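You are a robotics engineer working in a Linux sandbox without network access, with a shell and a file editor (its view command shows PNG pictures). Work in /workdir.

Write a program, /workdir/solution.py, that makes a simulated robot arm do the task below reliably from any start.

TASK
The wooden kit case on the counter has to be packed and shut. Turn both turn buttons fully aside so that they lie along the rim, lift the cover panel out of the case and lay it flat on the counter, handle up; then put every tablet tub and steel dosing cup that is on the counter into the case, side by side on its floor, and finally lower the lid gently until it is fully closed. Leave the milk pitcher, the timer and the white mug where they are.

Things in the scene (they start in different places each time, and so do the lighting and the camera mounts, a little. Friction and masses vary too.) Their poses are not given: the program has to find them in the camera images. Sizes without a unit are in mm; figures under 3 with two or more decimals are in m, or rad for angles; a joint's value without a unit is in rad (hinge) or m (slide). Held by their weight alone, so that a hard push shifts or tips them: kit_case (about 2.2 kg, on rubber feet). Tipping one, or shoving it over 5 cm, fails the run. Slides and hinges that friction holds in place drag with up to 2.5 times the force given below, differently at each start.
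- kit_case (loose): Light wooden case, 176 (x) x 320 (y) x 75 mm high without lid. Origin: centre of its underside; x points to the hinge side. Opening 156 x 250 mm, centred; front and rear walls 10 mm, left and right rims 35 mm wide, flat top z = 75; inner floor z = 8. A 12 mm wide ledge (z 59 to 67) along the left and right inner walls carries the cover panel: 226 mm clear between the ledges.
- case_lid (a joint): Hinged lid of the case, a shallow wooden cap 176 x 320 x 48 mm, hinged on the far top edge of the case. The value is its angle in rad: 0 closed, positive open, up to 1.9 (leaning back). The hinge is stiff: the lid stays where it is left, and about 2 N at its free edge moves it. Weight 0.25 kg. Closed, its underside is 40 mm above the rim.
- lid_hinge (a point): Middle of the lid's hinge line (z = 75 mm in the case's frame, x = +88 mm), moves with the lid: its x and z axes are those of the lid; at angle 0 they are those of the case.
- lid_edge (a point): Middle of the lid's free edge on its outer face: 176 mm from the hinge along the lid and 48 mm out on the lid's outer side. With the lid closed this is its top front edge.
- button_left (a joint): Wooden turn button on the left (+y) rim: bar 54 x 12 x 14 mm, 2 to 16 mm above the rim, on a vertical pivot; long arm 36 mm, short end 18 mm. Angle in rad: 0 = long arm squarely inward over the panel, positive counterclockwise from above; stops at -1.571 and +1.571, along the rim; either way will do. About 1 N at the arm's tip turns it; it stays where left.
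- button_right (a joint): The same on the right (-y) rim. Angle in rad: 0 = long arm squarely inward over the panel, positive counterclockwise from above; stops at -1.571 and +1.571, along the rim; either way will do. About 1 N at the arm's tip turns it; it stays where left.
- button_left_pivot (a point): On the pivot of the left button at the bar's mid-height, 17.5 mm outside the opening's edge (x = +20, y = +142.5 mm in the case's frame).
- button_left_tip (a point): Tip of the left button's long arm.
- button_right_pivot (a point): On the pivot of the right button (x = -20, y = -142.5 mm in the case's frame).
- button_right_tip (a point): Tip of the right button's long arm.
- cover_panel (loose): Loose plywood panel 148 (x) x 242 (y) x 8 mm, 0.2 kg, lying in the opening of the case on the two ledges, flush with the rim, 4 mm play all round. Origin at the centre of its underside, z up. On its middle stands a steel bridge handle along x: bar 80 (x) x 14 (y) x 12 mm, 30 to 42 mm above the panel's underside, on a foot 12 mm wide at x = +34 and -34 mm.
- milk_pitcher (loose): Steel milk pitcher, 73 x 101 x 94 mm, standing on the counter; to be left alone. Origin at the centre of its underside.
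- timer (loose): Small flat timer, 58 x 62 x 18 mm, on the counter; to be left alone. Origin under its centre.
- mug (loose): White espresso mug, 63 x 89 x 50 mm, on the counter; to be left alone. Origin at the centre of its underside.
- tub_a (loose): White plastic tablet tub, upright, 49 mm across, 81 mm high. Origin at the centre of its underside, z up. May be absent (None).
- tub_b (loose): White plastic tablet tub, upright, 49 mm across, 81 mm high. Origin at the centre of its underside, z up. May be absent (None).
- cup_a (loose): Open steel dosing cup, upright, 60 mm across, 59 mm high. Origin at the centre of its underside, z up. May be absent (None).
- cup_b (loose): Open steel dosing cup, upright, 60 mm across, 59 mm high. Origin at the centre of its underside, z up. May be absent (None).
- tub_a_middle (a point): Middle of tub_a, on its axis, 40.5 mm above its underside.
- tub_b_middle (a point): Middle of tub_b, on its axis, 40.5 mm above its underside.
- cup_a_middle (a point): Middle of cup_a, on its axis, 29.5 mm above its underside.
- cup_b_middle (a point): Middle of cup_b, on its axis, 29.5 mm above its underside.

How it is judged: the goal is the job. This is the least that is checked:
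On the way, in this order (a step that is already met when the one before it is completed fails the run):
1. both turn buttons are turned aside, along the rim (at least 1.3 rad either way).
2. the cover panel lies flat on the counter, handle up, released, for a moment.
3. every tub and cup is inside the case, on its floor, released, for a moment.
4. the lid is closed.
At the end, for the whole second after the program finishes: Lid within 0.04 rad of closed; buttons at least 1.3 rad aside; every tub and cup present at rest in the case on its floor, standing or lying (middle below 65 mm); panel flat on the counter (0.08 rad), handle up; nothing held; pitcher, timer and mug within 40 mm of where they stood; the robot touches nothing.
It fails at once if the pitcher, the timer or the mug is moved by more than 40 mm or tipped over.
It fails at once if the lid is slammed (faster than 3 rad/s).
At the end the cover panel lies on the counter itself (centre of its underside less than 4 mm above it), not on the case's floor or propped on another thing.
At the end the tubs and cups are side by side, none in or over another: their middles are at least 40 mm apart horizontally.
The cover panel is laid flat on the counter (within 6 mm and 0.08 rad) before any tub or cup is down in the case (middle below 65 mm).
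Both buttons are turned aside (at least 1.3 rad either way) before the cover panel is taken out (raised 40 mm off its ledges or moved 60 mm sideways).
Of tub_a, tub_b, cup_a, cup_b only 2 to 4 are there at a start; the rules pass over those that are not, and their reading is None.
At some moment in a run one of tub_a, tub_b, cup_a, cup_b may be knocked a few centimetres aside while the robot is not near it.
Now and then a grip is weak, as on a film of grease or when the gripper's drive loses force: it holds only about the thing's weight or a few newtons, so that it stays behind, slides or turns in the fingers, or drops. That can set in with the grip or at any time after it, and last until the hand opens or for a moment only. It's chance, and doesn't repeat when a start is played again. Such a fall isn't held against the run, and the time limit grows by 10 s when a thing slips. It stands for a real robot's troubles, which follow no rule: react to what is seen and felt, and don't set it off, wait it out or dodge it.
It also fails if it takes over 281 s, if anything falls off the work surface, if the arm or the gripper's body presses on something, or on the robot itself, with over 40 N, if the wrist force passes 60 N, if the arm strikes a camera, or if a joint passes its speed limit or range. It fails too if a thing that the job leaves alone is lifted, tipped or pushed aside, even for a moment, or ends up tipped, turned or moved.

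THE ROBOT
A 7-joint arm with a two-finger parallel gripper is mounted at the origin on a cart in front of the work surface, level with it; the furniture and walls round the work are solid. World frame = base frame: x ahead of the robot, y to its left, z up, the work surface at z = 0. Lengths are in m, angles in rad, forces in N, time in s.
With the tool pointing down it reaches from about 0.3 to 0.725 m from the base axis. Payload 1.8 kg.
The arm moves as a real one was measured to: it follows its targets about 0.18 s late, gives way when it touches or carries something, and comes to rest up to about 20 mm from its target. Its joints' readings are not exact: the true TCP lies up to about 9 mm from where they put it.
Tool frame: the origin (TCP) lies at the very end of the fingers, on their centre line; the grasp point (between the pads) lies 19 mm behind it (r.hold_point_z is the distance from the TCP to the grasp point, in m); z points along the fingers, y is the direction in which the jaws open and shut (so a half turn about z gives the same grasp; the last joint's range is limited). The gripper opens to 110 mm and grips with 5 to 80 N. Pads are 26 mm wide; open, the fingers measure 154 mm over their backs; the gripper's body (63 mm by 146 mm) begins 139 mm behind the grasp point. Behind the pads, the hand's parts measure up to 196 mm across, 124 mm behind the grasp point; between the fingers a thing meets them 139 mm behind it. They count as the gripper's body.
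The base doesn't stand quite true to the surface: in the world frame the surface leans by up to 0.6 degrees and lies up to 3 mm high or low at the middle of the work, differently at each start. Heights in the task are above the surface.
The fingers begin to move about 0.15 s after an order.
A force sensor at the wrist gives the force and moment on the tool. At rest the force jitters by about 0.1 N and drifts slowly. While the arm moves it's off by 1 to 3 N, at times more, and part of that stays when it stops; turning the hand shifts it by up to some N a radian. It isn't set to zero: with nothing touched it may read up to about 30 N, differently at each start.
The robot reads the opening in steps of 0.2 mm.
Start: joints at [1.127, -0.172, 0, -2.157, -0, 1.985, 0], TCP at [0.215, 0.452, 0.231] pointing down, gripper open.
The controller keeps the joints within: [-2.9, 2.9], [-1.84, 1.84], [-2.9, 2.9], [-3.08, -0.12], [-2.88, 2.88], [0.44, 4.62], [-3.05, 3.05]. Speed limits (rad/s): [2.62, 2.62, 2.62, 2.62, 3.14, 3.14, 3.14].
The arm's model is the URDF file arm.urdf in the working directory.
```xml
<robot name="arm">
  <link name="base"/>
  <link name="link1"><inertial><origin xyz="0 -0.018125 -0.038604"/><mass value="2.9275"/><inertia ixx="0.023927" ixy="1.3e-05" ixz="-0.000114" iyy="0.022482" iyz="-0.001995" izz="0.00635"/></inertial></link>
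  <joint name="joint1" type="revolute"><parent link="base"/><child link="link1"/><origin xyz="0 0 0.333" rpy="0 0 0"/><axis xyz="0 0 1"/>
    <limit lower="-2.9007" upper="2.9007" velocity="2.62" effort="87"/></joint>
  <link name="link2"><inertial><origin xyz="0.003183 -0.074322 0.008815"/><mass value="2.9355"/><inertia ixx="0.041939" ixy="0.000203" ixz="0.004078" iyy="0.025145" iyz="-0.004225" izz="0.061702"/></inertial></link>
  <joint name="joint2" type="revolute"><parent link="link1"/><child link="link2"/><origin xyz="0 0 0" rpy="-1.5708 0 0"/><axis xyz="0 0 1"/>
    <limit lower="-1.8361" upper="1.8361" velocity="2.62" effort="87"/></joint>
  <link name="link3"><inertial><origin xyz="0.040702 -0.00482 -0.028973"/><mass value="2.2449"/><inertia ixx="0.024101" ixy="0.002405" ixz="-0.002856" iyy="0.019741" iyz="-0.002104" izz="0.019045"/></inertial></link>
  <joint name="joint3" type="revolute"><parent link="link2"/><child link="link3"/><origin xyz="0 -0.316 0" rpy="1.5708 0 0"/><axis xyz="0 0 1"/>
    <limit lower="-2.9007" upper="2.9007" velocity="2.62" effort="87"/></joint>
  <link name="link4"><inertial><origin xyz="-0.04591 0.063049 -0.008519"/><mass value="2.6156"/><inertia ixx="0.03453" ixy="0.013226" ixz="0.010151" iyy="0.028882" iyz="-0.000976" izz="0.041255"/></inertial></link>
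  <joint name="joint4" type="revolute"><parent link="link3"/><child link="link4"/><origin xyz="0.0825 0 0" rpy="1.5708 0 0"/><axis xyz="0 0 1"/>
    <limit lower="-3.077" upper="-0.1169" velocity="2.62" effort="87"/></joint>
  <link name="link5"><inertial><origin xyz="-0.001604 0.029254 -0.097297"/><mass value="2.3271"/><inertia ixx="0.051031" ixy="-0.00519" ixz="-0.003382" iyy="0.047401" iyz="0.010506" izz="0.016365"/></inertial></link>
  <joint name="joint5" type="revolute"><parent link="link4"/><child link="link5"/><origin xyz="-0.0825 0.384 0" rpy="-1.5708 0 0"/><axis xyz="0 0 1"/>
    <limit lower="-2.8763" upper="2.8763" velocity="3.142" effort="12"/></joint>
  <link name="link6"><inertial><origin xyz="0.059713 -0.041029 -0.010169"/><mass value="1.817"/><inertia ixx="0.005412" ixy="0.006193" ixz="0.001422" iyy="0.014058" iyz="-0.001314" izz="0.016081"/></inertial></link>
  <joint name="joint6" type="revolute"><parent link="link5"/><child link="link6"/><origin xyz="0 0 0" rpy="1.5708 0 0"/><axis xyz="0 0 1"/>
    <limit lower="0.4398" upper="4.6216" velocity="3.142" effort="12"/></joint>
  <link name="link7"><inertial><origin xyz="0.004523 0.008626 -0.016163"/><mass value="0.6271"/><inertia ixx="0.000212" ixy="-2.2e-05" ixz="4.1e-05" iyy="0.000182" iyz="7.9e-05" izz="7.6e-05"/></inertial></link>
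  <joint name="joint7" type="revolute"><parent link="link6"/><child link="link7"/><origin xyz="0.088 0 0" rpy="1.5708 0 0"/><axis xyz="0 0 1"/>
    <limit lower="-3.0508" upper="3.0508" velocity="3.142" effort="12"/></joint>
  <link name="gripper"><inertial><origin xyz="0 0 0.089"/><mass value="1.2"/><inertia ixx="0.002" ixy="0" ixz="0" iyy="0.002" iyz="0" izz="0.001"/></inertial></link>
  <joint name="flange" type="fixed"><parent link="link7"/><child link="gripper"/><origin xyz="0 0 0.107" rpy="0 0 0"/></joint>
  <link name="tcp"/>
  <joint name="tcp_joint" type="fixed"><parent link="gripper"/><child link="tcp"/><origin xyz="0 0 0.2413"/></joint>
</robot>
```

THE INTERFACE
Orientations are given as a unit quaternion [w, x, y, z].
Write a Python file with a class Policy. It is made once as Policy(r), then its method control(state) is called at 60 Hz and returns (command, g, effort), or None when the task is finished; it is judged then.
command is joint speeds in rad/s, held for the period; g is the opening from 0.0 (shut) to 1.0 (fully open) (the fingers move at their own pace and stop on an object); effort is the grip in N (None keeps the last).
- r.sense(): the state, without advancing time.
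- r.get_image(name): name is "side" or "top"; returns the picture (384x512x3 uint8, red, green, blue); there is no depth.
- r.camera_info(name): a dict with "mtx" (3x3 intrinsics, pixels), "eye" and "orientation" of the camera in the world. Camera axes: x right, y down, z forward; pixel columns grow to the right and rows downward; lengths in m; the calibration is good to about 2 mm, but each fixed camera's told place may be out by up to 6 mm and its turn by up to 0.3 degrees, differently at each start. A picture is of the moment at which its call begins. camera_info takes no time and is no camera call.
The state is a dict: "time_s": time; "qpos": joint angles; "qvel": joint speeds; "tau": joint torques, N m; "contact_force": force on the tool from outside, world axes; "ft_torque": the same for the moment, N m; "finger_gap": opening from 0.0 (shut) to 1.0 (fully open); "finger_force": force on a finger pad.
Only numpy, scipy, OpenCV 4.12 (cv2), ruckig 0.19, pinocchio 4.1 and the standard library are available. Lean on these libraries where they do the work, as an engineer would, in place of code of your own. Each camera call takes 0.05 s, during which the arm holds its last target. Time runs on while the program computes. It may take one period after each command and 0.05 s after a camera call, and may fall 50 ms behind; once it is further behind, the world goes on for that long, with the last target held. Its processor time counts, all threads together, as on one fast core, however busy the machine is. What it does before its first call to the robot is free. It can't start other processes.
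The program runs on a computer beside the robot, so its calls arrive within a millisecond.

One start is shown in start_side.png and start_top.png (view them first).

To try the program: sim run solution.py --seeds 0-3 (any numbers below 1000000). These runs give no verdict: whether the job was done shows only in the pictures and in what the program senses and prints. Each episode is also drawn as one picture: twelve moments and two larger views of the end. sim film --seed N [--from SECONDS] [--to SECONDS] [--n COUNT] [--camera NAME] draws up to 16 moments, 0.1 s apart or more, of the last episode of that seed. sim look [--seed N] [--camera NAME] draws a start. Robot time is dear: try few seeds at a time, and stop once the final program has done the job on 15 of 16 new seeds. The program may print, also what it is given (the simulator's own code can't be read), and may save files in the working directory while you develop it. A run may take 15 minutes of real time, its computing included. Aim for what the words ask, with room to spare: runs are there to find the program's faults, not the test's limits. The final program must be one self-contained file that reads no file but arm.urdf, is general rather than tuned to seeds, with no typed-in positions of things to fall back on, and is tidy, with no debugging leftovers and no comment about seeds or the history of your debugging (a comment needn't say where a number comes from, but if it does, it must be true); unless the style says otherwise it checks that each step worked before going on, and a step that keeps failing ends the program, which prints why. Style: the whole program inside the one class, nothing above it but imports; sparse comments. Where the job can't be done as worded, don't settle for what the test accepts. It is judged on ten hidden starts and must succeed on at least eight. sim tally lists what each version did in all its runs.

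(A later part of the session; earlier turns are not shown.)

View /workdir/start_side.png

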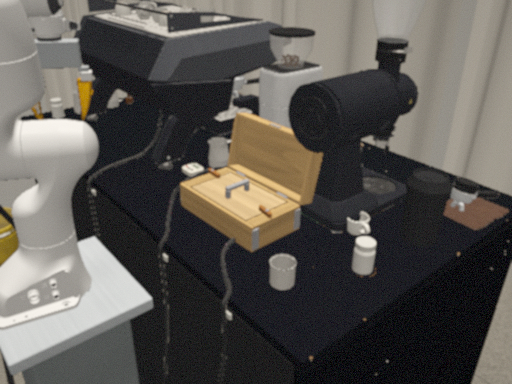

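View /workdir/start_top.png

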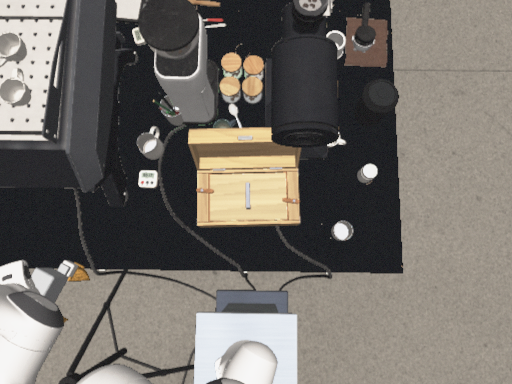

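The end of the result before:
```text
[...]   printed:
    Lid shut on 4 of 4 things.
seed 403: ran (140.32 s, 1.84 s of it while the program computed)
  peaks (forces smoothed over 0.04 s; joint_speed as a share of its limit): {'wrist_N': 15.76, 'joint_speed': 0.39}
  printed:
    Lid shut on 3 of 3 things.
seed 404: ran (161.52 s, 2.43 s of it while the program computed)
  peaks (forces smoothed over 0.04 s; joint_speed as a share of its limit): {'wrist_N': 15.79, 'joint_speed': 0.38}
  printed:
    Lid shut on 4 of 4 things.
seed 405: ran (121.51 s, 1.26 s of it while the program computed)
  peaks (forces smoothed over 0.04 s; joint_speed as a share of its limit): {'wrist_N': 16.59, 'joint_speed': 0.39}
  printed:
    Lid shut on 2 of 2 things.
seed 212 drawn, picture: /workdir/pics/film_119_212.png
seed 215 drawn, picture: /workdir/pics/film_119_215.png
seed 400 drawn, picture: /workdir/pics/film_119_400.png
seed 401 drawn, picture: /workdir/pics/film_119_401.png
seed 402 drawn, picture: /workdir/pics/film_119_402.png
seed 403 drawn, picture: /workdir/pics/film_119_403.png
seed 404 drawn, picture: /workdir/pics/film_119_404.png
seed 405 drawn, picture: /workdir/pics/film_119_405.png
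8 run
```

```bash
cd /workdir && sim run solution.py --seeds 406-415 2>&1 | tail -120
```

```bash
cd /workdir && cat solution.py
```

```text
seed 406: ran (161.63 s, 2.3 s of it while the program computed)
  peaks (forces smoothed over 0.04 s; joint_speed as a share of its limit): {'wrist_N': 14.82, 'joint_speed': 0.38}
  printed:
    Lid shut on 4 of 4 things.
seed 407: ran (141.62 s, 1.74 s of it while the program computed)
  peaks (forces smoothed over 0.04 s; joint_speed as a share of its limit): {'wrist_N': 12.47, 'joint_speed': 0.39}
  printed:
    Lid shut on 3 of 3 things.
seed 408: ran (123.59 s, 1.34 s of it while the program computed)
  peaks (forces smoothed over 0.04 s; joint_speed as a share of its limit): {'wrist_N': 12.93, 'joint_speed': 0.39}
  printed:
    Lid shut on 2 of 2 things.
seed 409: ran (142.52 s, 1.72 s of it while the program computed)
  peaks (forces smoothed over 0.04 s; joint_speed as a share of its limit): {'wrist_N': 11.55, 'joint_speed': 0.38}
  printed:
    Lid shut on 3 of 3 things.
seed 410: ran (122.75 s, 1.23 s of it while the program computed)
  peaks (forces smoothed over 0.04 s; joint_speed as a share of its limit): {'wrist_N': 16.66, 'joint_speed': 0.38}
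  printed:
    Lid shut on 2 of 2 things.
seed 411: ran (122.07 s, 1.17 s of it while the program computed)
  peaks (forces smoothed over 0.04 s; joint_speed as a share of its limit): {'wrist_N': 15.93, 'joint_speed': 0.38}
  printed:
    Lid shut on 2 of 2 things.
seed 412: ran (157.6 s, 2.13 s of it while the program computed)
  peaks (forces smoothed over 0.04 s; joint_speed as a share of its limit): {'wrist_N': 17.7, 'joint_speed': 0.39}
  printed:
    71 s, packing: the grip is weak
    Lid shut on 3 of 3 things.
seed 413: ran (122.16 s, 1.44 s of it while the program computed)
  peaks (forces smoothed over 0.04 s; joint_speed as a share of its limit): {'wrist_N': 11.51, 'joint_speed': 0.39}
  printed:
    Lid shut on 2 of 2 things.
seed 414: ran (153.53 s, 1.83 s of it while the program computed)
  peaks (forces smoothed over 0.04 s; joint_speed as a share of its limit): {'wrist_N': 16.19, 'joint_speed': 0.39}
  printed:
    51 s, laying the panel down: the grip is weak
    Lid shut on 3 of 3 things.
seed 415: ran (121.72 s, 1.21 s of it while the program computed)
  peaks (forces smoothed over 0.04 s; joint_speed as a share of its limit): {'wrist_N': 14.86, 'joint_speed': 0.39}
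  printed:
    Lid shut on 2 of 2 things.
seed 406 drawn, picture: /workdir/pics/film_129_406.png
seed 407 drawn, picture: /workdir/pics/film_129_407.png
seed 408 drawn, picture: /workdir/pics/film_129_408.png
seed 409 drawn, picture: /workdir/pics/film_129_409.png
seed 410 drawn, picture: /workdir/pics/film_129_410.png
seed 411 drawn, picture: /workdir/pics/film_129_411.png
seed 412 drawn, picture: /workdir/pics/film_129_412.png
seed 413 drawn, picture: /workdir/pics/film_129_413.png
seed 414 drawn, picture: /workdir/pics/film_129_414.png
seed 415 drawn, picture: /workdir/pics/film_129_415.png
10 run
```

```text
import contextlib
import itertools
from collections import deque

import cv2
import numpy as np
import pinocchio as pin
import ruckig
from scipy.interpolate import BPoly
from scipy.optimize import least_squares
from scipy.spatial.distance import cdist
from scipy.spatial.transform import Rotation


class Policy:
    """Packs and shuts the kit case.

    All planning is in the top camera's frame, which is tied to the arm's by touching the case.
    A pose is (x, y, z, yaw, lean): fingers down, the hand leaning back about the jaws' axis.
    """

    DT = 1 / 60
    KP, KI = 0.6, 2.5
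    ZOOM = 2
    RIM, FLOOR = 0.075, 0.008
    SIZES = {"tub": (0.0245, 0.081), "cup": (0.030, 0.059)}
    SLOTS = ((0.036, 0.052), (-0.036, 0.052), (0.036, -0.052), (-0.036, -0.052))
    STROKE, PAD = 0.110, 0.013
    LEAN = 0.18
    TRAVEL = 0.17

    # Fixed furniture: the usable counter (x0, x1, y0, y1), the espresso machine's front, the grinder's barrel.
    COUNTER = (0.285, 0.76, -0.495, 0.52)
    MACHINE_X = 0.475
    GRINDER = ((0.62, -0.07), (0.62, -0.25), (0.80, -0.25))

    # The arm's drive, for feedforward: springs and dampers in the joints and at the flange, and the joints' losses.
    STIFFNESS = (np.diag([40.0, 30, 50, 25, 35, 25, 10]), np.diag([400.0, 400, 400, 15, 15, 15]))
    DAMPING = (np.diag([4.6, 6.3, 5.4, 5.1, 3.1, 2.1, 1.1]), np.diag([35.0, 35, 35, 2, 2, 2]))
    ROTOR = np.array([0.07, 0.12, 0.1, 0.1, 0.06, 0.03, 0.03])
    FRICTION = np.array([0.65, 0.85, 0.6, 0.65, 0.7, 0.6, 0.3])

    class Fault(Exception):
        pass

    def __init__(self, r):
        self.r = r
        self.model = pin.buildModelFromUrdf("arm.urdf")
        self.model.gravity = pin.Motion.Zero()
        self.data = self.model.createData()
        self.tcp, self.flange = self.model.getFrameId("tcp"), self.model.getFrameId("gripper")
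        self.cams, self.img, self.wood, self.pale = {}, {}, {}, {}
        self.state = self.case = self.lid = self.first_fit = self.scenery = None
        self.to_arm = np.eye(4)
        self.forces, self.squeezes = deque(maxlen=12), deque(maxlen=3)
        self.opening, self.effort = self.STROKE, 40.0
        self.held, self.wary, self.bad_grasps, self.placed = None, True, [], []
        self.registered = self.panel_felt_down = self.lid_felt_shut = False
        self.steps = self.job()

    def control(self, state):
        first, self.state = self.state is None, state
        self.forces.append(np.array(state["contact_force"]))
        self.squeezes.append(state["finger_force"])
        if first:
            self.start()
        try:
            next(self.steps)
        except StopIteration:
            return None
        except self.Fault as why:
            print(f"Stopped: {why}")
            return None
        return self.servo(), self.opening / self.STROKE, self.effort

    def start(self):
        self.target = np.array(self.state["qpos"])
        self.trim, self.slack = np.zeros(7), np.zeros(7)
        self.restart(self.target)
        p, R = self.forward(self.target)
        self.home = self.pose = np.r_[p, np.arctan2(R[1, 0], R[0, 0]), 0]
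        for name in ("top", "side"):
            info = self.r.camera_info(name)
            K = np.array(info["mtx"], float)
            K[:2] *= self.ZOOM
            K[:2, 2] += (self.ZOOM - 1) / 2
            R = Rotation.from_quat(np.roll(info["orientation"], -1)).as_matrix()
            self.cams[name] = (K, R, np.array(info["eye"], float))

    # The job

    def job(self):
        self.look()
        count = len(self.things)
        if not 2 <= count <= 4:
            raise self.Fault(f"found {count} tubs and cups, where there should be 2 to 4")
        spot = self.panel_spot()
        yield from self.repeat("turning the buttons", self.shut_buttons, self.turn_buttons, 4)
        yield from self.repeat("laying the panel down", lambda: not self.panel_down(), lambda: self.move_panel(spot), 6)
        yield from self.repeat("packing", self.unpacked, self.pack_one, count + 5)
        packed = len(self.packed())
        if packed < count:
            print(f"Nothing is left on the counter, but only {packed} of {count} things can be made out in the case.")
        yield from self.repeat("turning the buttons back aside", self.shut_buttons, self.turn_buttons, 3)
        yield from self.repeat("closing the lid", lambda: self.lid > 0.5 or not self.lid_felt_shut, self.close_lid, 3)
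        print(f"Lid shut on {packed} of {count} things.")

    def repeat(self, name, pending, step, tries):
        """Do the step, stand back and look, until nothing of it is pending."""
        why = "the check afterwards does not find it done"
        for _ in range(tries):
            if not pending():
                return
            try:
                yield from step()
            except self.Fault as fault:
                why = fault
                print(f"{self.state['time_s']:.0f} s, {name}: {why}")
                yield from self.withdraw()
            yield from self.travel(self.home)
            self.look()
        if pending():
            raise self.Fault(f"{name} keeps failing: {why}")

    def withdraw(self):
        """Set down whatever is still in the fingers, rise clear and open the hand."""
        if self.gripping():
            with contextlib.suppress(self.Fault):
                yield from self.touch((0, 0, -1), self.pose[2] - 0.005, 4, speed=0.05, rest=0)
        if self.held:
            yield from self.release()
        height = np.clip(self.pose[2] + 0.12, self.TRAVEL, 0.30)
        yield from self.move(np.r_[self.pose[:2], height, self.pose[3:]], speed=0.12, limit=50)
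        self.opening = self.STROKE

    def register(self):
        """Feel for the panel and two walls of the case, and shift the camera's frame on to the arm's."""
        self.opening, self.effort = 0, 30.0
        corner = self.PAD * np.sin(self.LEAN)
        yield from self.travel(self.case_pose(-0.03, 0.07, self.TRAVEL, lean=self.LEAN))
        heights = []
        for y in (0.07, -0.07):
            yield from self.move(self.case_pose(-0.03, y, 0.14, lean=self.LEAN))
            yield from self.move(self.case_pose(-0.03, y, self.RIM + 0.022, lean=self.LEAN), speed=0.15)
            heights.append((yield from self.probe((0, 0, -1), 0.045))[2] - corner - self.RIM)
            yield from self.move(self.case_pose(-0.03, y, 0.14, lean=self.LEAN))
        tilt = np.eye(4)
        tilt[2, :2] = (heights[0] - heights[1]) / 0.14 * self.turn(self.case[2])[:2, 1]
        tilt[2, 3] = np.mean(heights) - tilt[2, :2] @ self.case[:2]
        self.reframe(tilt)

        miss = np.zeros(3)
        for wall, inward, yaw in (((-0.088, 0, 0), (1, 0, 0), 0), ((-0.05, 0.16, 0), (0, -1, 0), np.pi / 2)):
            touching = np.subtract(wall, np.multiply(inward, self.PAD))
            x, y, _ = touching - np.multiply(inward, 0.03)
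            yield from self.move(self.case_pose(x, y, 0.125, yaw))
            yield from self.move(self.case_pose(x, y, self.RIM - 0.015, yaw), speed=0.12, limit=12)
            hit = yield from self.probe(self.turn(self.case[2]) @ inward, 0.06)
            miss += (self.to_case(hit) - touching) * np.abs(inward)
            yield from self.move(self.case_pose(x, y, 0.125, yaw))
        shift = np.eye(4)
        shift[:3, 3] = self.turn(self.case[2]) @ miss
        self.reframe(shift)
        self.registered = True

    def shut_buttons(self):
        return [side for side in (1, -1) if abs(self.button_angle(side)) < 1.47]

    def turn_buttons(self):
        sides = self.shut_buttons()
        self.opening, self.effort = 0, 30.0
        if self.registered:
            yield from self.travel(self.case_pose(-0.03, 0.12 * sides[0], self.TRAVEL, lean=self.LEAN))
        else:
            yield from self.register()
        for side in sides:
            rearward = side * self.button_angle(side)
            way = 1 if rearward > 0.7 else -1
            low = self.RIM + 0.0035 + self.PAD * np.sin(self.LEAN)

            def at(along, inward, z):
                return self.case_pose(0.02 * side + way * along, side * (0.1425 - inward), z, lean=self.LEAN)

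            behind = -0.029 - 0.036 * np.sin(max(-way * rearward, 0))
            yield from self.move(at(behind, 0.026, 0.135))
            yield from self.move(at(behind, 0.026, low), speed=0.08, limit=10)
            yield from self.move(at(0.012, 0.028, low), at(0.021, 0.024, low), speed=0.04, limit=14)
            yield from self.touch(self.turn(self.case[2])[:, 1] * side, 0.02, 6, speed=0.012, rest=0)
            yield from self.move(at(0.021, 0.026, low + 0.004), speed=0.06)
            yield from self.move(at(0.021, 0.026, 0.135))

    def panel_down(self):
        handle = self.find_handle()
        return self.panel_felt_down and handle is not None and handle[2] < 0.056

    def move_panel(self, spot):
        handle = self.find_handle()
        if handle is None:
            raise self.Fault("the panel's handle is not in sight")
        x, y, top, yaw = handle
        self.opening = 0.05
        yield from self.travel((x, y, max(top + 0.03, self.TRAVEL), yaw, 0))
        yield from self.touch((0, 0, -1), self.pose[2] - top + 0.028, 4, speed=0.06)
        yield from self.grip(0.002, 0.022, 50.0)
        high = self.RIM + 0.06
        yield from self.lift((x, y, max(high, self.pose[2] + 0.02), yaw, 0), speed=0.06)
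        yield from self.move((*spot, high, 0, 0), speed=0.2, limit=14)
        yield from self.move((*spot, 0.055, 0, 0), speed=0.1, limit=14)
        if not (yield from self.touch((0, 0, -1), 0.06, 6, speed=0.025)):
            raise self.Fault("the panel did not meet the counter")
        self.panel_felt_down = self.pose[2] < 0.042
        yield from self.release(0.03)
        yield from self.move((*spot, self.TRAVEL, 0, 0))

    def packed(self):
        return [t for t in self.things if t["base"] == self.FLOOR]

    def unpacked(self):
        return [t for t in self.things if t["base"] != self.FLOOR]

    def pack_one(self):
        _, thing, yaw, opening = max((self.plan_grasp(t) for t in self.unpacked()), key=lambda plan: plan[0])
        height = 0.030 if thing["lying"] else 0.042
        carry = self.RIM + 0.04 + height

        def at(xy, z, yaw):
            pose = np.r_[xy[:2], z, yaw, self.LEAN]
            pose[:3] += self.r.hold_point_z * self.attitude(pose)[:, 2]
            return pose

        pick = thing["middle"]
        slot = self.plan_slot(thing, yaw)
        before = self.pale["side"]
        self.opening = opening
        yield from self.travel(at(pick, thing["base"] + 0.17, yaw))
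        if self.has_moved(thing, before):
            raise self.Fault(f"the {thing['kind']} has moved")
        drop = self.pose[2] - at(pick, thing["base"] + height, yaw)[2]
        if (yield from self.touch((0, 0, -1), drop, 4, speed=0.07, rest=0)) and self.pose[2] > thing["base"] + height:
            self.bad_grasps.append((pick, yaw))
            raise self.Fault(f"the fingers met something on the way down to the {thing['kind']}")
        yield from self.grip(0.02, 0.09, 40.0)
        yield from self.lift(at(pick, max(carry, thing["base"] + height + 0.02), yaw), speed=0.12)
        # Come in over the side of the case, in front of the lid and the grinder.
        local = self.to_case(slot)
        gate = self.from_case((min(local[0], 0) - 0.02, np.clip(self.to_case(pick)[1], -0.24, 0.24), 0))
        yield from self.move(at(gate, carry, self.case[2]), at(slot, carry, self.case[2]), speed=0.2, limit=12)
        yield from self.touch((0, 0, -1), carry - self.FLOOR - height + 0.012, 3.5, speed=0.045)
        yield from self.release()
        self.placed.append((thing["solid"] - pick) @ self.turn(yaw - self.case[2]) + slot)
        yield from self.move(at(slot, 0.19, self.case[2]), speed=0.15)

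    def close_lid(self):
        """Push the lid's outer side with the shut fingers, keeping to the same spot on it all the way down."""
        self.opening, self.effort = 0, 30.0
        lean, y = 0.2, 0.08

        def at(angle):
            along = min(angle, np.pi / 2 - lean)
            corner = self.on_lid(angle, 0.176, y, 0.048) - 0.032 * np.array([-np.cos(along), 0, np.sin(along)])
            return self.case_pose(*(corner + self.PAD * np.array([np.cos(lean), 0, np.sin(lean)])), lean=lean)

        first, last = self.lid + 0.15, 0.1
        over = at(first)
        over[:3] -= 0.08 * self.attitude(over)[:, 2]
        height = max(over[2], self.on_lid(self.lid, 0.176, y, 0)[2] + 0.04)
        yield from self.travel(self.case_pose(-0.06, y, height, lean=lean))
        yield from self.move(np.r_[over[:2], height, over[3:]], speed=0.2)
        yield from self.move(over)
        yield from self.move(at(first), speed=0.08, limit=10)
        yield from self.follow(lambda u: at(first + u * (last - first)), 0.18 * (first - last), 0.06, 20)
        pressed = yield from self.touch((0, 0, -1), 0.035, 8, speed=0.015, rest=0)
        self.lid_felt_shut = pressed and self.pose[2] < at(0)[2] + 0.003
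        yield from self.move(self.pose + (0, 0, 0.06, 0, 0), speed=0.15)

    # Planning

    def case_pose(self, x, y, z, yaw=0.0, lean=0.0):
        return np.r_[self.from_case((x, y, z)), self.case[2] + yaw, lean]

    def panel_spot(self):
        """The barest panel-sized patch of counter left of the case."""
        x0, _, _, y1 = self.COUNTER
        left = self.from_case([(-0.088, 0.16, 0), (0.088, 0.16, 0)])[:, 1].max()
        xs, ys = np.arange(x0, self.MACHINE_X, 0.005), np.arange(left + 0.015, y1, 0.005)
        grid = np.stack(np.meshgrid(xs, ys, [0.0], indexing="ij"), -1)[:, :, 0]
        bright = self.sample("top", grid, self.img["top"]).max(2)
        clutter = np.maximum(bright - np.median(bright) - 12, 0)
        cost = cv2.matchTemplate(np.float32(clutter), np.ones((35, 53), np.float32), cv2.TM_CCORR)
        cost += 5 * np.abs(np.arange(len(cost)) - (len(cost) - 1) / 2)[:, None] + np.arange(cost.shape[1])
        i, j = np.unravel_index(cost.argmin(), cost.shape)
        return xs[i + 17], ys[j + 26]

    @staticmethod
    def polyline(corners):
        return np.vstack([np.linspace(a, b, 30) for a, b in itertools.pairwise(corners)])[:, :2]

    def plan_grasp(self, thing):
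        """The yaw and opening that keep fingers and hand clear of the surroundings, with a score."""
        low = [t["solid"][:, :2] for t in self.things if t is not thing] + [self.bystanders]
        if thing["base"] == 0:
            low.append(self.from_case(self.box(np.linspace(-0.088, 0.088, 30), np.linspace(-0.16, 0.16, 54), (0,)))[:, :2])
        low = np.vstack(low)
        lid = self.from_case([(0.13, -0.16, 0), (0.088, -0.16, 0), (0.088, 0.16, 0)])
        tall = np.vstack([self.polyline(self.GRINDER), self.polyline(lid)])
        x, y, _ = thing["middle"]
        radius, length = self.SIZES[thing["kind"]]
        if thing["lying"]:
            # Across the axis, or by the ends, which leaves a tub the better way round for the case.
< truncated lines 310-457 >
...[2] = max(self.pose[2], goal[2], self.TRAVEL)
        bends = [0.75 * points[0] + 0.25 * points[1], 0.25 * points[0] + 0.75 * points[1]]
        yield from self.move(*bends, goal, speed=0.45)

    def touch(self, direction, distance, force, speed, rest=0.25):
        """Advance until something both pushes back and stalls the hand; True if it did."""
        yield from self.wait(rest)
        direction, start = np.array(direction, float), self.pose
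        trail = deque(maxlen=5)

        def stalled(felt):
            trail.append(self.where() @ direction)
            push = -felt @ direction
            return push > force + 6 or (push > force and trail[-1] - trail[0] < 0.6 * speed * 4 * self.DT)

        return (yield from self.follow(lambda u: start + np.r_[u * distance * direction, 0, 0], distance, speed, force + 14, stalled))

    def probe(self, direction, distance):
        if not (yield from self.touch(direction, distance, 3, speed=0.018)):
            raise self.Fault("the case is not where the cameras put it")
        return self.where()

    def gap(self):
        return self.state["finger_gap"] * self.STROKE

    def gripping(self):
        return self.held is not None and self.gap() > max(0.2 * self.held, 0.002)

    def weak(self):
        return max(self.squeezes) < 0.3 * self.effort

    def grip(self, thinnest, thickest, effort):
        self.opening, self.effort = 0, effort
        yield from self.wait(0.8)
        gap = self.gap()
        self.held = max(gap, thinnest)
        if not thinnest < gap < thickest:
            yield from self.release(0.03)
            raise self.Fault(f"the fingers closed to {1000 * gap:.1f} mm, which is no proper grip")

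    def lift(self, pose, speed):
        """A grip that feels weak is given up and taken afresh, but not twice running."""
        wary, self.wary = self.wary, not self.wary
        yield from self.move(pose, speed=speed, limit=16, firm=wary)
        self.wary = True

    def release(self, play=0.014):
        self.opening = min(max(self.held, self.gap()) + play, self.STROKE)
        self.held = None
        yield from self.wait(0.6)

    # Vision

    def look(self):
        self.grab("top", "side")
        self.find_case()
        if self.scenery is None:
            self.learn_scenery()
        self.things = self.find_things()

    def grab(self, *cams):
        """Take pictures and mask the wood and the pale things, with local thresholds because of lens haze."""
        for cam in cams:
            img = np.mean([self.r.get_image(cam) for _ in range(3)], axis=0, dtype=np.float32)
            img = cv2.resize(img, None, fx=self.ZOOM, fy=self.ZOOM, interpolation=cv2.INTER_LINEAR)
            red, _, blue = cv2.split(img)
            darkest = cv2.erode(cv2.blur(red, (3, 3)), np.ones((17, 17)))
            _, labels, stats, _ = cv2.connectedComponentsWithStats(np.uint8((red < darkest + 36) & (red < 125)), connectivity=4)
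            counter = labels == 1 + stats[1:, cv2.CC_STAT_AREA].argmax()
            warmth = red - blue
            pale = warmth < 28 + 0.18 * cv2.medianBlur(np.uint8(np.clip(warmth, 0, 255)), 101)
            self.img[cam] = img
            self.wood[cam] = np.uint8((warmth > np.maximum(0.14 * red, 24)) & (red > 85) & ~counter)
            self.pale[cam] = np.uint8(pale & (warmth < 0.3 * red) & (red > 80) & ~counter)

    def project(self, cam, points):
        K, R, eye = self.cams[cam]
        u = (points - eye) @ (R @ K.T)
        return u[..., :2] / u[..., 2:]

    def unproject(self, pixels, z):
        K, R, eye = self.cams["top"]
        ray = np.insert(np.asarray(pixels, float), 2, 1.0, axis=-1) @ (R @ np.linalg.inv(K)).T
        return eye + ray * (z - eye[2]) / ray[..., 2:]

    def sample(self, cam, points, image):
        u = np.float32(self.project(cam, points))
        return cv2.remap(image, u[..., 0], u[..., 1], cv2.INTER_LINEAR)

    def draw(self, cam, *solids):
        canvas = np.zeros_like(self.pale[cam])
        for solid in solids:
            cv2.fillConvexPoly(canvas, cv2.convexHull(np.int32(self.project(cam, solid) * 8)), 1, shift=3)
        return canvas

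    @staticmethod
    def box(xs, ys, zs):
        return np.array(list(itertools.product(xs, ys, zs)), float)

    @staticmethod
    def disc(size):
        return cv2.getStructuringElement(cv2.MORPH_ELLIPSE, (size, size))

    @staticmethod
    def outlines(mask):
        contours, _ = cv2.findContours(mask, cv2.RETR_EXTERNAL, cv2.CHAIN_APPROX_NONE)
        return [c[:, 0] for c in sorted(contours, key=cv2.contourArea, reverse=True)]

    def hull_distance(self, cam, solid, pixels):
        """Signed distance of boundary pixels from the silhouette of a convex solid."""
        u = self.project(cam, solid)
        u = u[cv2.convexHull(np.float32(u), returnPoints=False)[:, 0]]
        edge = np.roll(u, -1, axis=0) - u
        normal = edge[:, ::-1] * [1, -1] / np.linalg.norm(edge, axis=1, keepdims=True)
        return (pixels @ normal.T - (u * normal).sum(1)).max(1) + 0.5

    def from_case(self, points, case=None):
        x, y, yaw = self.case if case is None else case
        return np.asarray(points, float) @ self.turn(yaw).T + [x, y, 0]

    def to_case(self, points):
        return (np.asarray(points, float) - [*self.case[:2], 0]) @ self.turn(self.case[2])

    def on_lid(self, angle, along, y, out):
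        c, s = np.cos(angle), np.sin(angle)
        return np.array([0.088 - along * c + out * s, y, self.RIM + along * s + out * c])

    def case_solids(self, case, lid):
        cap = [self.on_lid(lid, *p) for p in self.box((0, 0.176), (-0.16, 0.16), (0, 0.048))]
        return self.from_case(self.box((-0.088, 0.088), (-0.16, 0.16), (0, self.RIM)), case), self.from_case(cap, case)

    def find_case(self):
        """Fit the case and its lid to the wood's outline; at first, also shift the side camera to agree with the top one."""
        edges = {cam: self.outlines(self.wood[cam])[0][::4] for cam in self.cams}
        first = self.case is None
        if first:
            rim = self.unproject(edges["top"], self.RIM)
            self.first_fit = np.array([rim[:, 0].min() + 0.1, np.median(rim[:, 1]), 0.0, 1.7])

        def misfit(p):
            solids = self.case_solids(p[:3], p[3])
            views = (("top", edges["top"]), ("side", edges["side"] - (1000 * p[4:] if first else 0)))
            return np.concatenate([np.minimum(*[self.hull_distance(cam, s, px) for s in solids]) for cam, px in views])

        fits = []
        for lid, scales in ((self.first_fit[3], (6, 1)), (self.first_fit[3], (1,)), (0.0, (1,)), (0.9, (6, 1))):
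            p = np.r_[self.first_fit[:3], lid, [0, 0] if first else []]
            for scale in scales:
                fit = least_squares(misfit, p, loss="cauchy", f_scale=scale, x_scale=[1, 1, 6, 6, 1, 1][:len(p)], ftol=1e-4, max_nfev=40)
                p = fit.x
            if -0.2 < p[3] < 2.05:
                fits.append(fit)
        fit = min(fits, key=lambda f: f.cost, default=None)
        if fit is None or np.mean(np.abs(fit.fun) < 2) < 0.25:
            raise self.Fault("the case cannot be made out in the pictures")
        self.case, self.lid = fit.x[:3], fit.x[3]
        if first:
            self.first_fit = fit.x[:4]
            self.cams["side"][0][:2, 2] += 1000 * fit.x[4:]

    def button_angle(self, side):
        """The direction of the reddest bar that passes by the button's pivot."""
        pivot = np.array([0.02 * side, 0.1425 * side, self.RIM + 0.014])
        bar = self.box((-0.015, -0.012, -0.009, *np.linspace(0.012, 0.033, 8)), (-0.0045, 0, 0.0045), (0,))
        bars = bar + self.box((0,), np.linspace(-0.004, 0.004, 9), (0,))[:, None]
        angles = np.linspace(-1.9, 1.9, 153)
        points = np.vstack([pivot + bars @ self.turn(a - side * np.pi / 2).T for a in angles])
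        rgb = self.sample("top", self.from_case(points), self.img["top"])
        tone = np.clip(rgb[..., 1] / rgb[..., 0], 0.7, 0.9).mean(1).reshape(len(angles), -1).min(1)
        weight = np.maximum(0.7 * tone.min() + 0.3 * np.median(tone) - tone, 1e-9)
        return np.average(angles, weights=weight * (np.abs(angles - angles[tone.argmin()]) < 0.4))

    def cylinder(self, kind, lying, pose, base):
        radius, height = self.SIZES[kind]
        a = np.linspace(0, 2 * np.pi, 20, endpoint=False)
        ring = radius * np.c_[np.cos(a), np.sin(a), 0 * a]
        points = np.vstack([ring - [0, 0, height / 2], ring + [0, 0, height / 2]])
        if lying:
            points = points[:, ::-1] @ self.turn(pose[2]).T
        return points + [pose[0], pose[1], base + (radius if lying else height / 2)]

    def fit_cylinder(self, kind, lying, base, seed, pixels):
        """Fits of one shape to an outline: one if standing, one for each of several directions if lying."""
        def misfit(p):
            return self.hull_distance("top", self.cylinder(kind, lying, p, base), pixels)

        middle = self.unproject(seed, base + 0.03)[:2]
        for start in [np.r_[middle, yaw] for yaw in (-1.2, -0.4, 0.4, 1.2)] if lying else [middle]:
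            fit = least_squares(misfit, start, loss="cauchy", x_scale=[0.01, 0.01, 0.3][:len(start)], ftol=1e-3, max_nfev=15)
            solid = self.cylinder(kind, lying, fit.x, base)
            yield dict(kind=kind, lying=lying, base=base, seed=seed, solid=solid, middle=solid.mean(0),
                       axis=fit.x[2] if lying else None, fit=np.mean(np.abs(fit.fun) < 1.5))

    def search_area(self):
        x0, x1, y0, _ = self.COUNTER
        area = self.draw("top", self.box((x0 + 0.01, x1), (y0 + 0.01, self.case[1] + 0.19), (0,)))
        return area & ~self.scenery & ~self.draw("top", self.case_solids(self.case, self.lid)[1])

    def pale_blobs(self):
        mask = cv2.morphologyEx(self.pale["top"] & self.search_area(), cv2.MORPH_OPEN, self.disc(7))
        # Edge pixels against wood take its tint.
        return mask | cv2.dilate(mask, self.disc(3)) & self.wood["top"]

    def learn_scenery(self):
        """Pale things back by the grinder that fit no tub or cup, such as the mug, are left alone from then on."""
        self.scenery = self.draw("top")
        ours = [t["solid"] for t in self.find_things() if t["fit"] > 0.8 or t["middle"][0] < self.GRINDER[0][0] + 0.03]
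        known = self.draw("top", *ours, *self.case_solids(self.case, self.lid))
        rest = self.pale_blobs() & ~cv2.dilate(known, self.disc(9))
        self.bystanders = self.unproject(np.argwhere(rest)[::10, ::-1], 0.04)[:, :2]
        self.scenery = cv2.dilate(rest, self.disc(5))

    def find_things(self):
        """The tubs and cups in sight, one for each thick spot of the pale blobs in the top view."""
        mask = self.pale_blobs()
        contours = self.outlines(mask)
        cv2.drawContours(mask, contours, -1, 1, -1)
        depth = cv2.distanceTransform(mask, cv2.DIST_L2, 5)
        seeds = []
        while depth.max() > 11:
            seeds.append(cv2.minMaxLoc(depth)[3])
            cv2.circle(depth, seeds[-1], 27, 0, -1)
        while True:
            things = self.explain(mask, contours, seeds)
            doubles = [b for a, b in itertools.combinations(things, 2) if np.linalg.norm(a["middle"] - b["middle"]) < 0.04]
            if not doubles:
                return things
            seeds.remove(doubles[0]["seed"])

    def explain(self, mask, contours, seeds):
        """For each seed, the standing or lying tub or cup that best matches both views."""
        options, area = [], self.search_area()
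        inner = cv2.erode(area, self.disc(5))
        for i, seed in enumerate(seeds):
            pixels = max(contours, key=lambda c: cv2.pointPolygonTest(c, seed, False))[::2]
            pixels = pixels[(cdist(pixels, seeds).argmin(1) == i) & (inner[pixels[:, 1], pixels[:, 0]] > 0)]
            x, y, _ = np.abs(self.to_case(self.unproject(seed, 0.05)))
            if x > 0.095 or y > 0.165:
                bases = (0.0,)
            else:
                bases = (self.FLOOR,) if x < 0.062 and y < 0.1 else (self.FLOOR, self.RIM)
            if len(pixels) > 10:
                shapes = itertools.product(self.SIZES, (False, True), bases)
                options.append([fit for shape in shapes for fit in self.fit_cylinder(*shape, seed, pixels)])
        walls = (self.box((-0.088, -0.078), (-0.16, 0.16), (0, self.RIM)), self.box((-0.088, 0.088), (-0.16, -0.125), (0, self.RIM)))
        hidden = self.draw("side", *map(self.from_case, walls))

        def mismatch(things):
            top, side = (self.draw(cam, *(t["solid"] for t in things)) for cam in ("top", "side"))
            return 4 * cv2.countNonZero((top ^ mask) & area) + cv2.countNonZero((side ^ self.pale["side"]) & ~hidden)

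        things = [max(o, key=lambda t: t["fit"]) for o in options]
        for i in 2 * list(range(len(things))):
            things[i] = min(options[i], key=lambda t: mismatch(things[:i] + [t] + things[i + 1:]))
        return things

    def has_moved(self, thing, before):
        """With the hand above a thing, see from the side whether it is still where it was."""
        self.grab("side")
        inside = self.draw("side", thing["solid"])
        ring = cv2.dilate(inside, self.disc(21)) & ~inside
        gone = inside & before & ~self.pale["side"] & ~self.wood["side"]
        come = ring & ~before & self.pale["side"]
        return gone.sum() + come.sum() > 0.12 * inside.sum()

    def find_handle(self):
        """(x, y, z, yaw) of the handle's top: the steel strip on wood from above, its height from the side."""
        area = self.draw("top", self.box((self.COUNTER[0] - 0.03, 0.7), (-0.3, self.COUNTER[3]), (0,)))
        for contour in self.outlines(cv2.morphologyEx(self.pale["top"] & area, cv2.MORPH_OPEN, self.disc(5))):
            centre, size, angle = cv2.minAreaRect(contour)
            if not (40 < max(size) < 65 and 4 < min(size) < 22):
                continue
            around = self.draw("top")
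            cv2.polylines(around, [np.int32(cv2.boxPoints((centre, np.add(size, 12), angle)))], True, 1, 3)
            if self.wood["top"][around > 0].mean() < 0.85:
                continue
            along = cv2.fitLine(contour, cv2.DIST_L2, 0, 0.01, 0.01)[:2, 0]
            line = centre + np.linspace(-0.42, 0.42, 15)[:, None] * max(size) * along
            tries = self.box(np.arange(0.02, 0.19, 0.002), np.linspace(-0.6, 0.6, 25), (0,))
            bars = np.array([self.unproject(line, z + slope * np.linspace(-0.034, 0.034, 15)[:, None]) for z, slope, _ in tries])
            seen = cv2.GaussianBlur(np.float32(self.pale["side"]), None, 2)
            backed = np.minimum(cv2.blur(np.float32(self.wood["side"]), (31, 31)), 0.3)
            score = self.sample("side", bars, seen * backed).mean(1) - 0.02 * np.abs(tries[:, 1])
            bar = bars[score.argmax()]
            dx, dy, _ = bar[-1] - bar[0]
            return np.r_[bar.mean(0) + (0, 0, 0.006), np.arctan(dy / dx)]
        return None
```

View /workdir/pics/film_129_414.png

```bash
cd /workdir && python3 -c "
import cv2;print(cv2.imread('pics/film_129_414.png').shape)"; ls pics/film_119_* ; sim tally | tail -30
```

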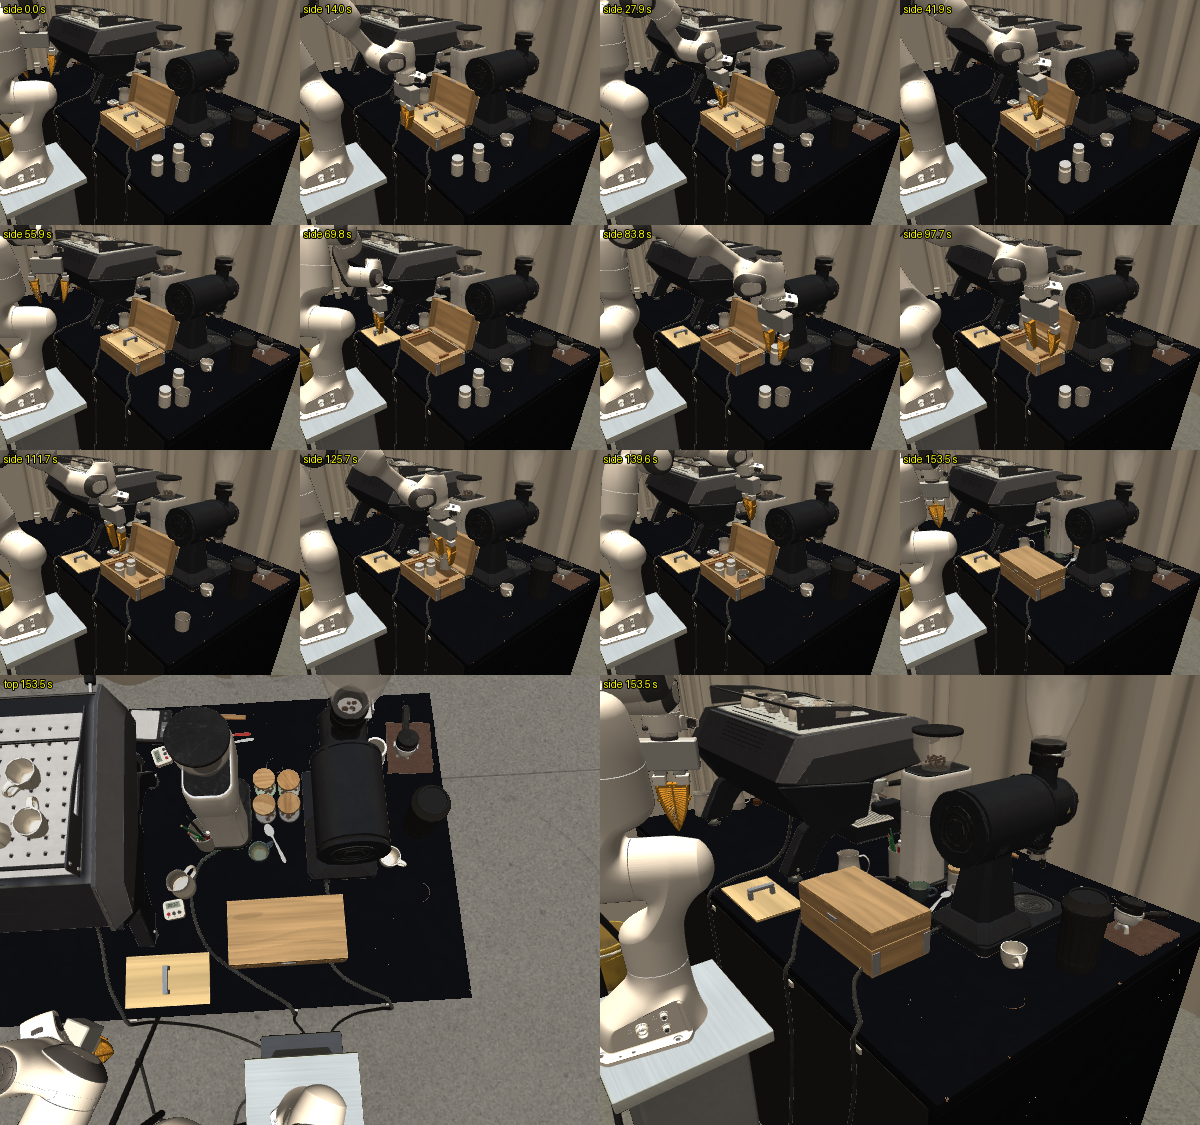

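```text
(1125, 1200, 3)
pics/film_119_212.png
pics/film_119_215.png
pics/film_119_400.png
pics/film_119_401.png
pics/film_119_402.png
pics/film_119_403.png
pics/film_119_404.png
pics/film_119_405.png
versions 1-4: 66 runs
version 5, exp2.py: 1 runs, on seeds 1; peak wrist force 3 N, highest fall 0 mm, largest shift of a thing to be left alone 0 mm
version 6, dev.py: 1 runs, on seeds 0; peak wrist force 20 N, highest fall 0 mm, largest shift of a thing to be left alone 0 mm
version 7, exc.py: 1 runs, on seeds 2; peak wrist force 4 N, highest fall 0 mm, largest shift of a thing to be left alone 0 mm
version 8, dev.py: 4 runs, on seeds 1-4; peak wrist force 15 N, highest fall 0 mm, largest shift of a thing to be left alone 0 mm
version 9, devinj.py: 4 runs, on seeds 5-8; peak wrist force 16 N, highest fall 86 mm, largest shift of a thing to be left alone 0 mm
version 10, devinj.py: 4 runs, on seeds 5,9-11; peak wrist force 12 N, highest fall 93 mm, largest shift of a thing to be left alone 0 mm
version 11, solution.py: 8 runs, on seeds 100-107; peak wrist force 14 N, highest fall 0 mm, largest shift of a thing to be left alone 0 mm
version 12, d2.py: 2 runs, on seeds 100,102; peak wrist force 9 N, highest fall 0 mm, largest shift of a thing to be left alone 0 mm
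version 13, d2.py: 2 runs, on seeds 100,102; peak wrist force 9 N, highest fall 0 mm, largest shift of a thing to be left alone 0 mm
version 14, solution.py: 16 runs, on seeds 200-215; peak wrist force 46 N, highest fall 0 mm, largest shift of a thing to be left alone 0 mm
version 15, dev.py: 2 runs, on seeds 212,215; peak wrist force 46 N, highest fall 0 mm, largest shift of a thing to be left alone 0 mm
version 16, solution.py as it stands: 18 runs, on seeds 212,215,400-415; peak wrist force 18 N, highest fall 0 mm, largest shift of a thing to be left alone 0 mm
```

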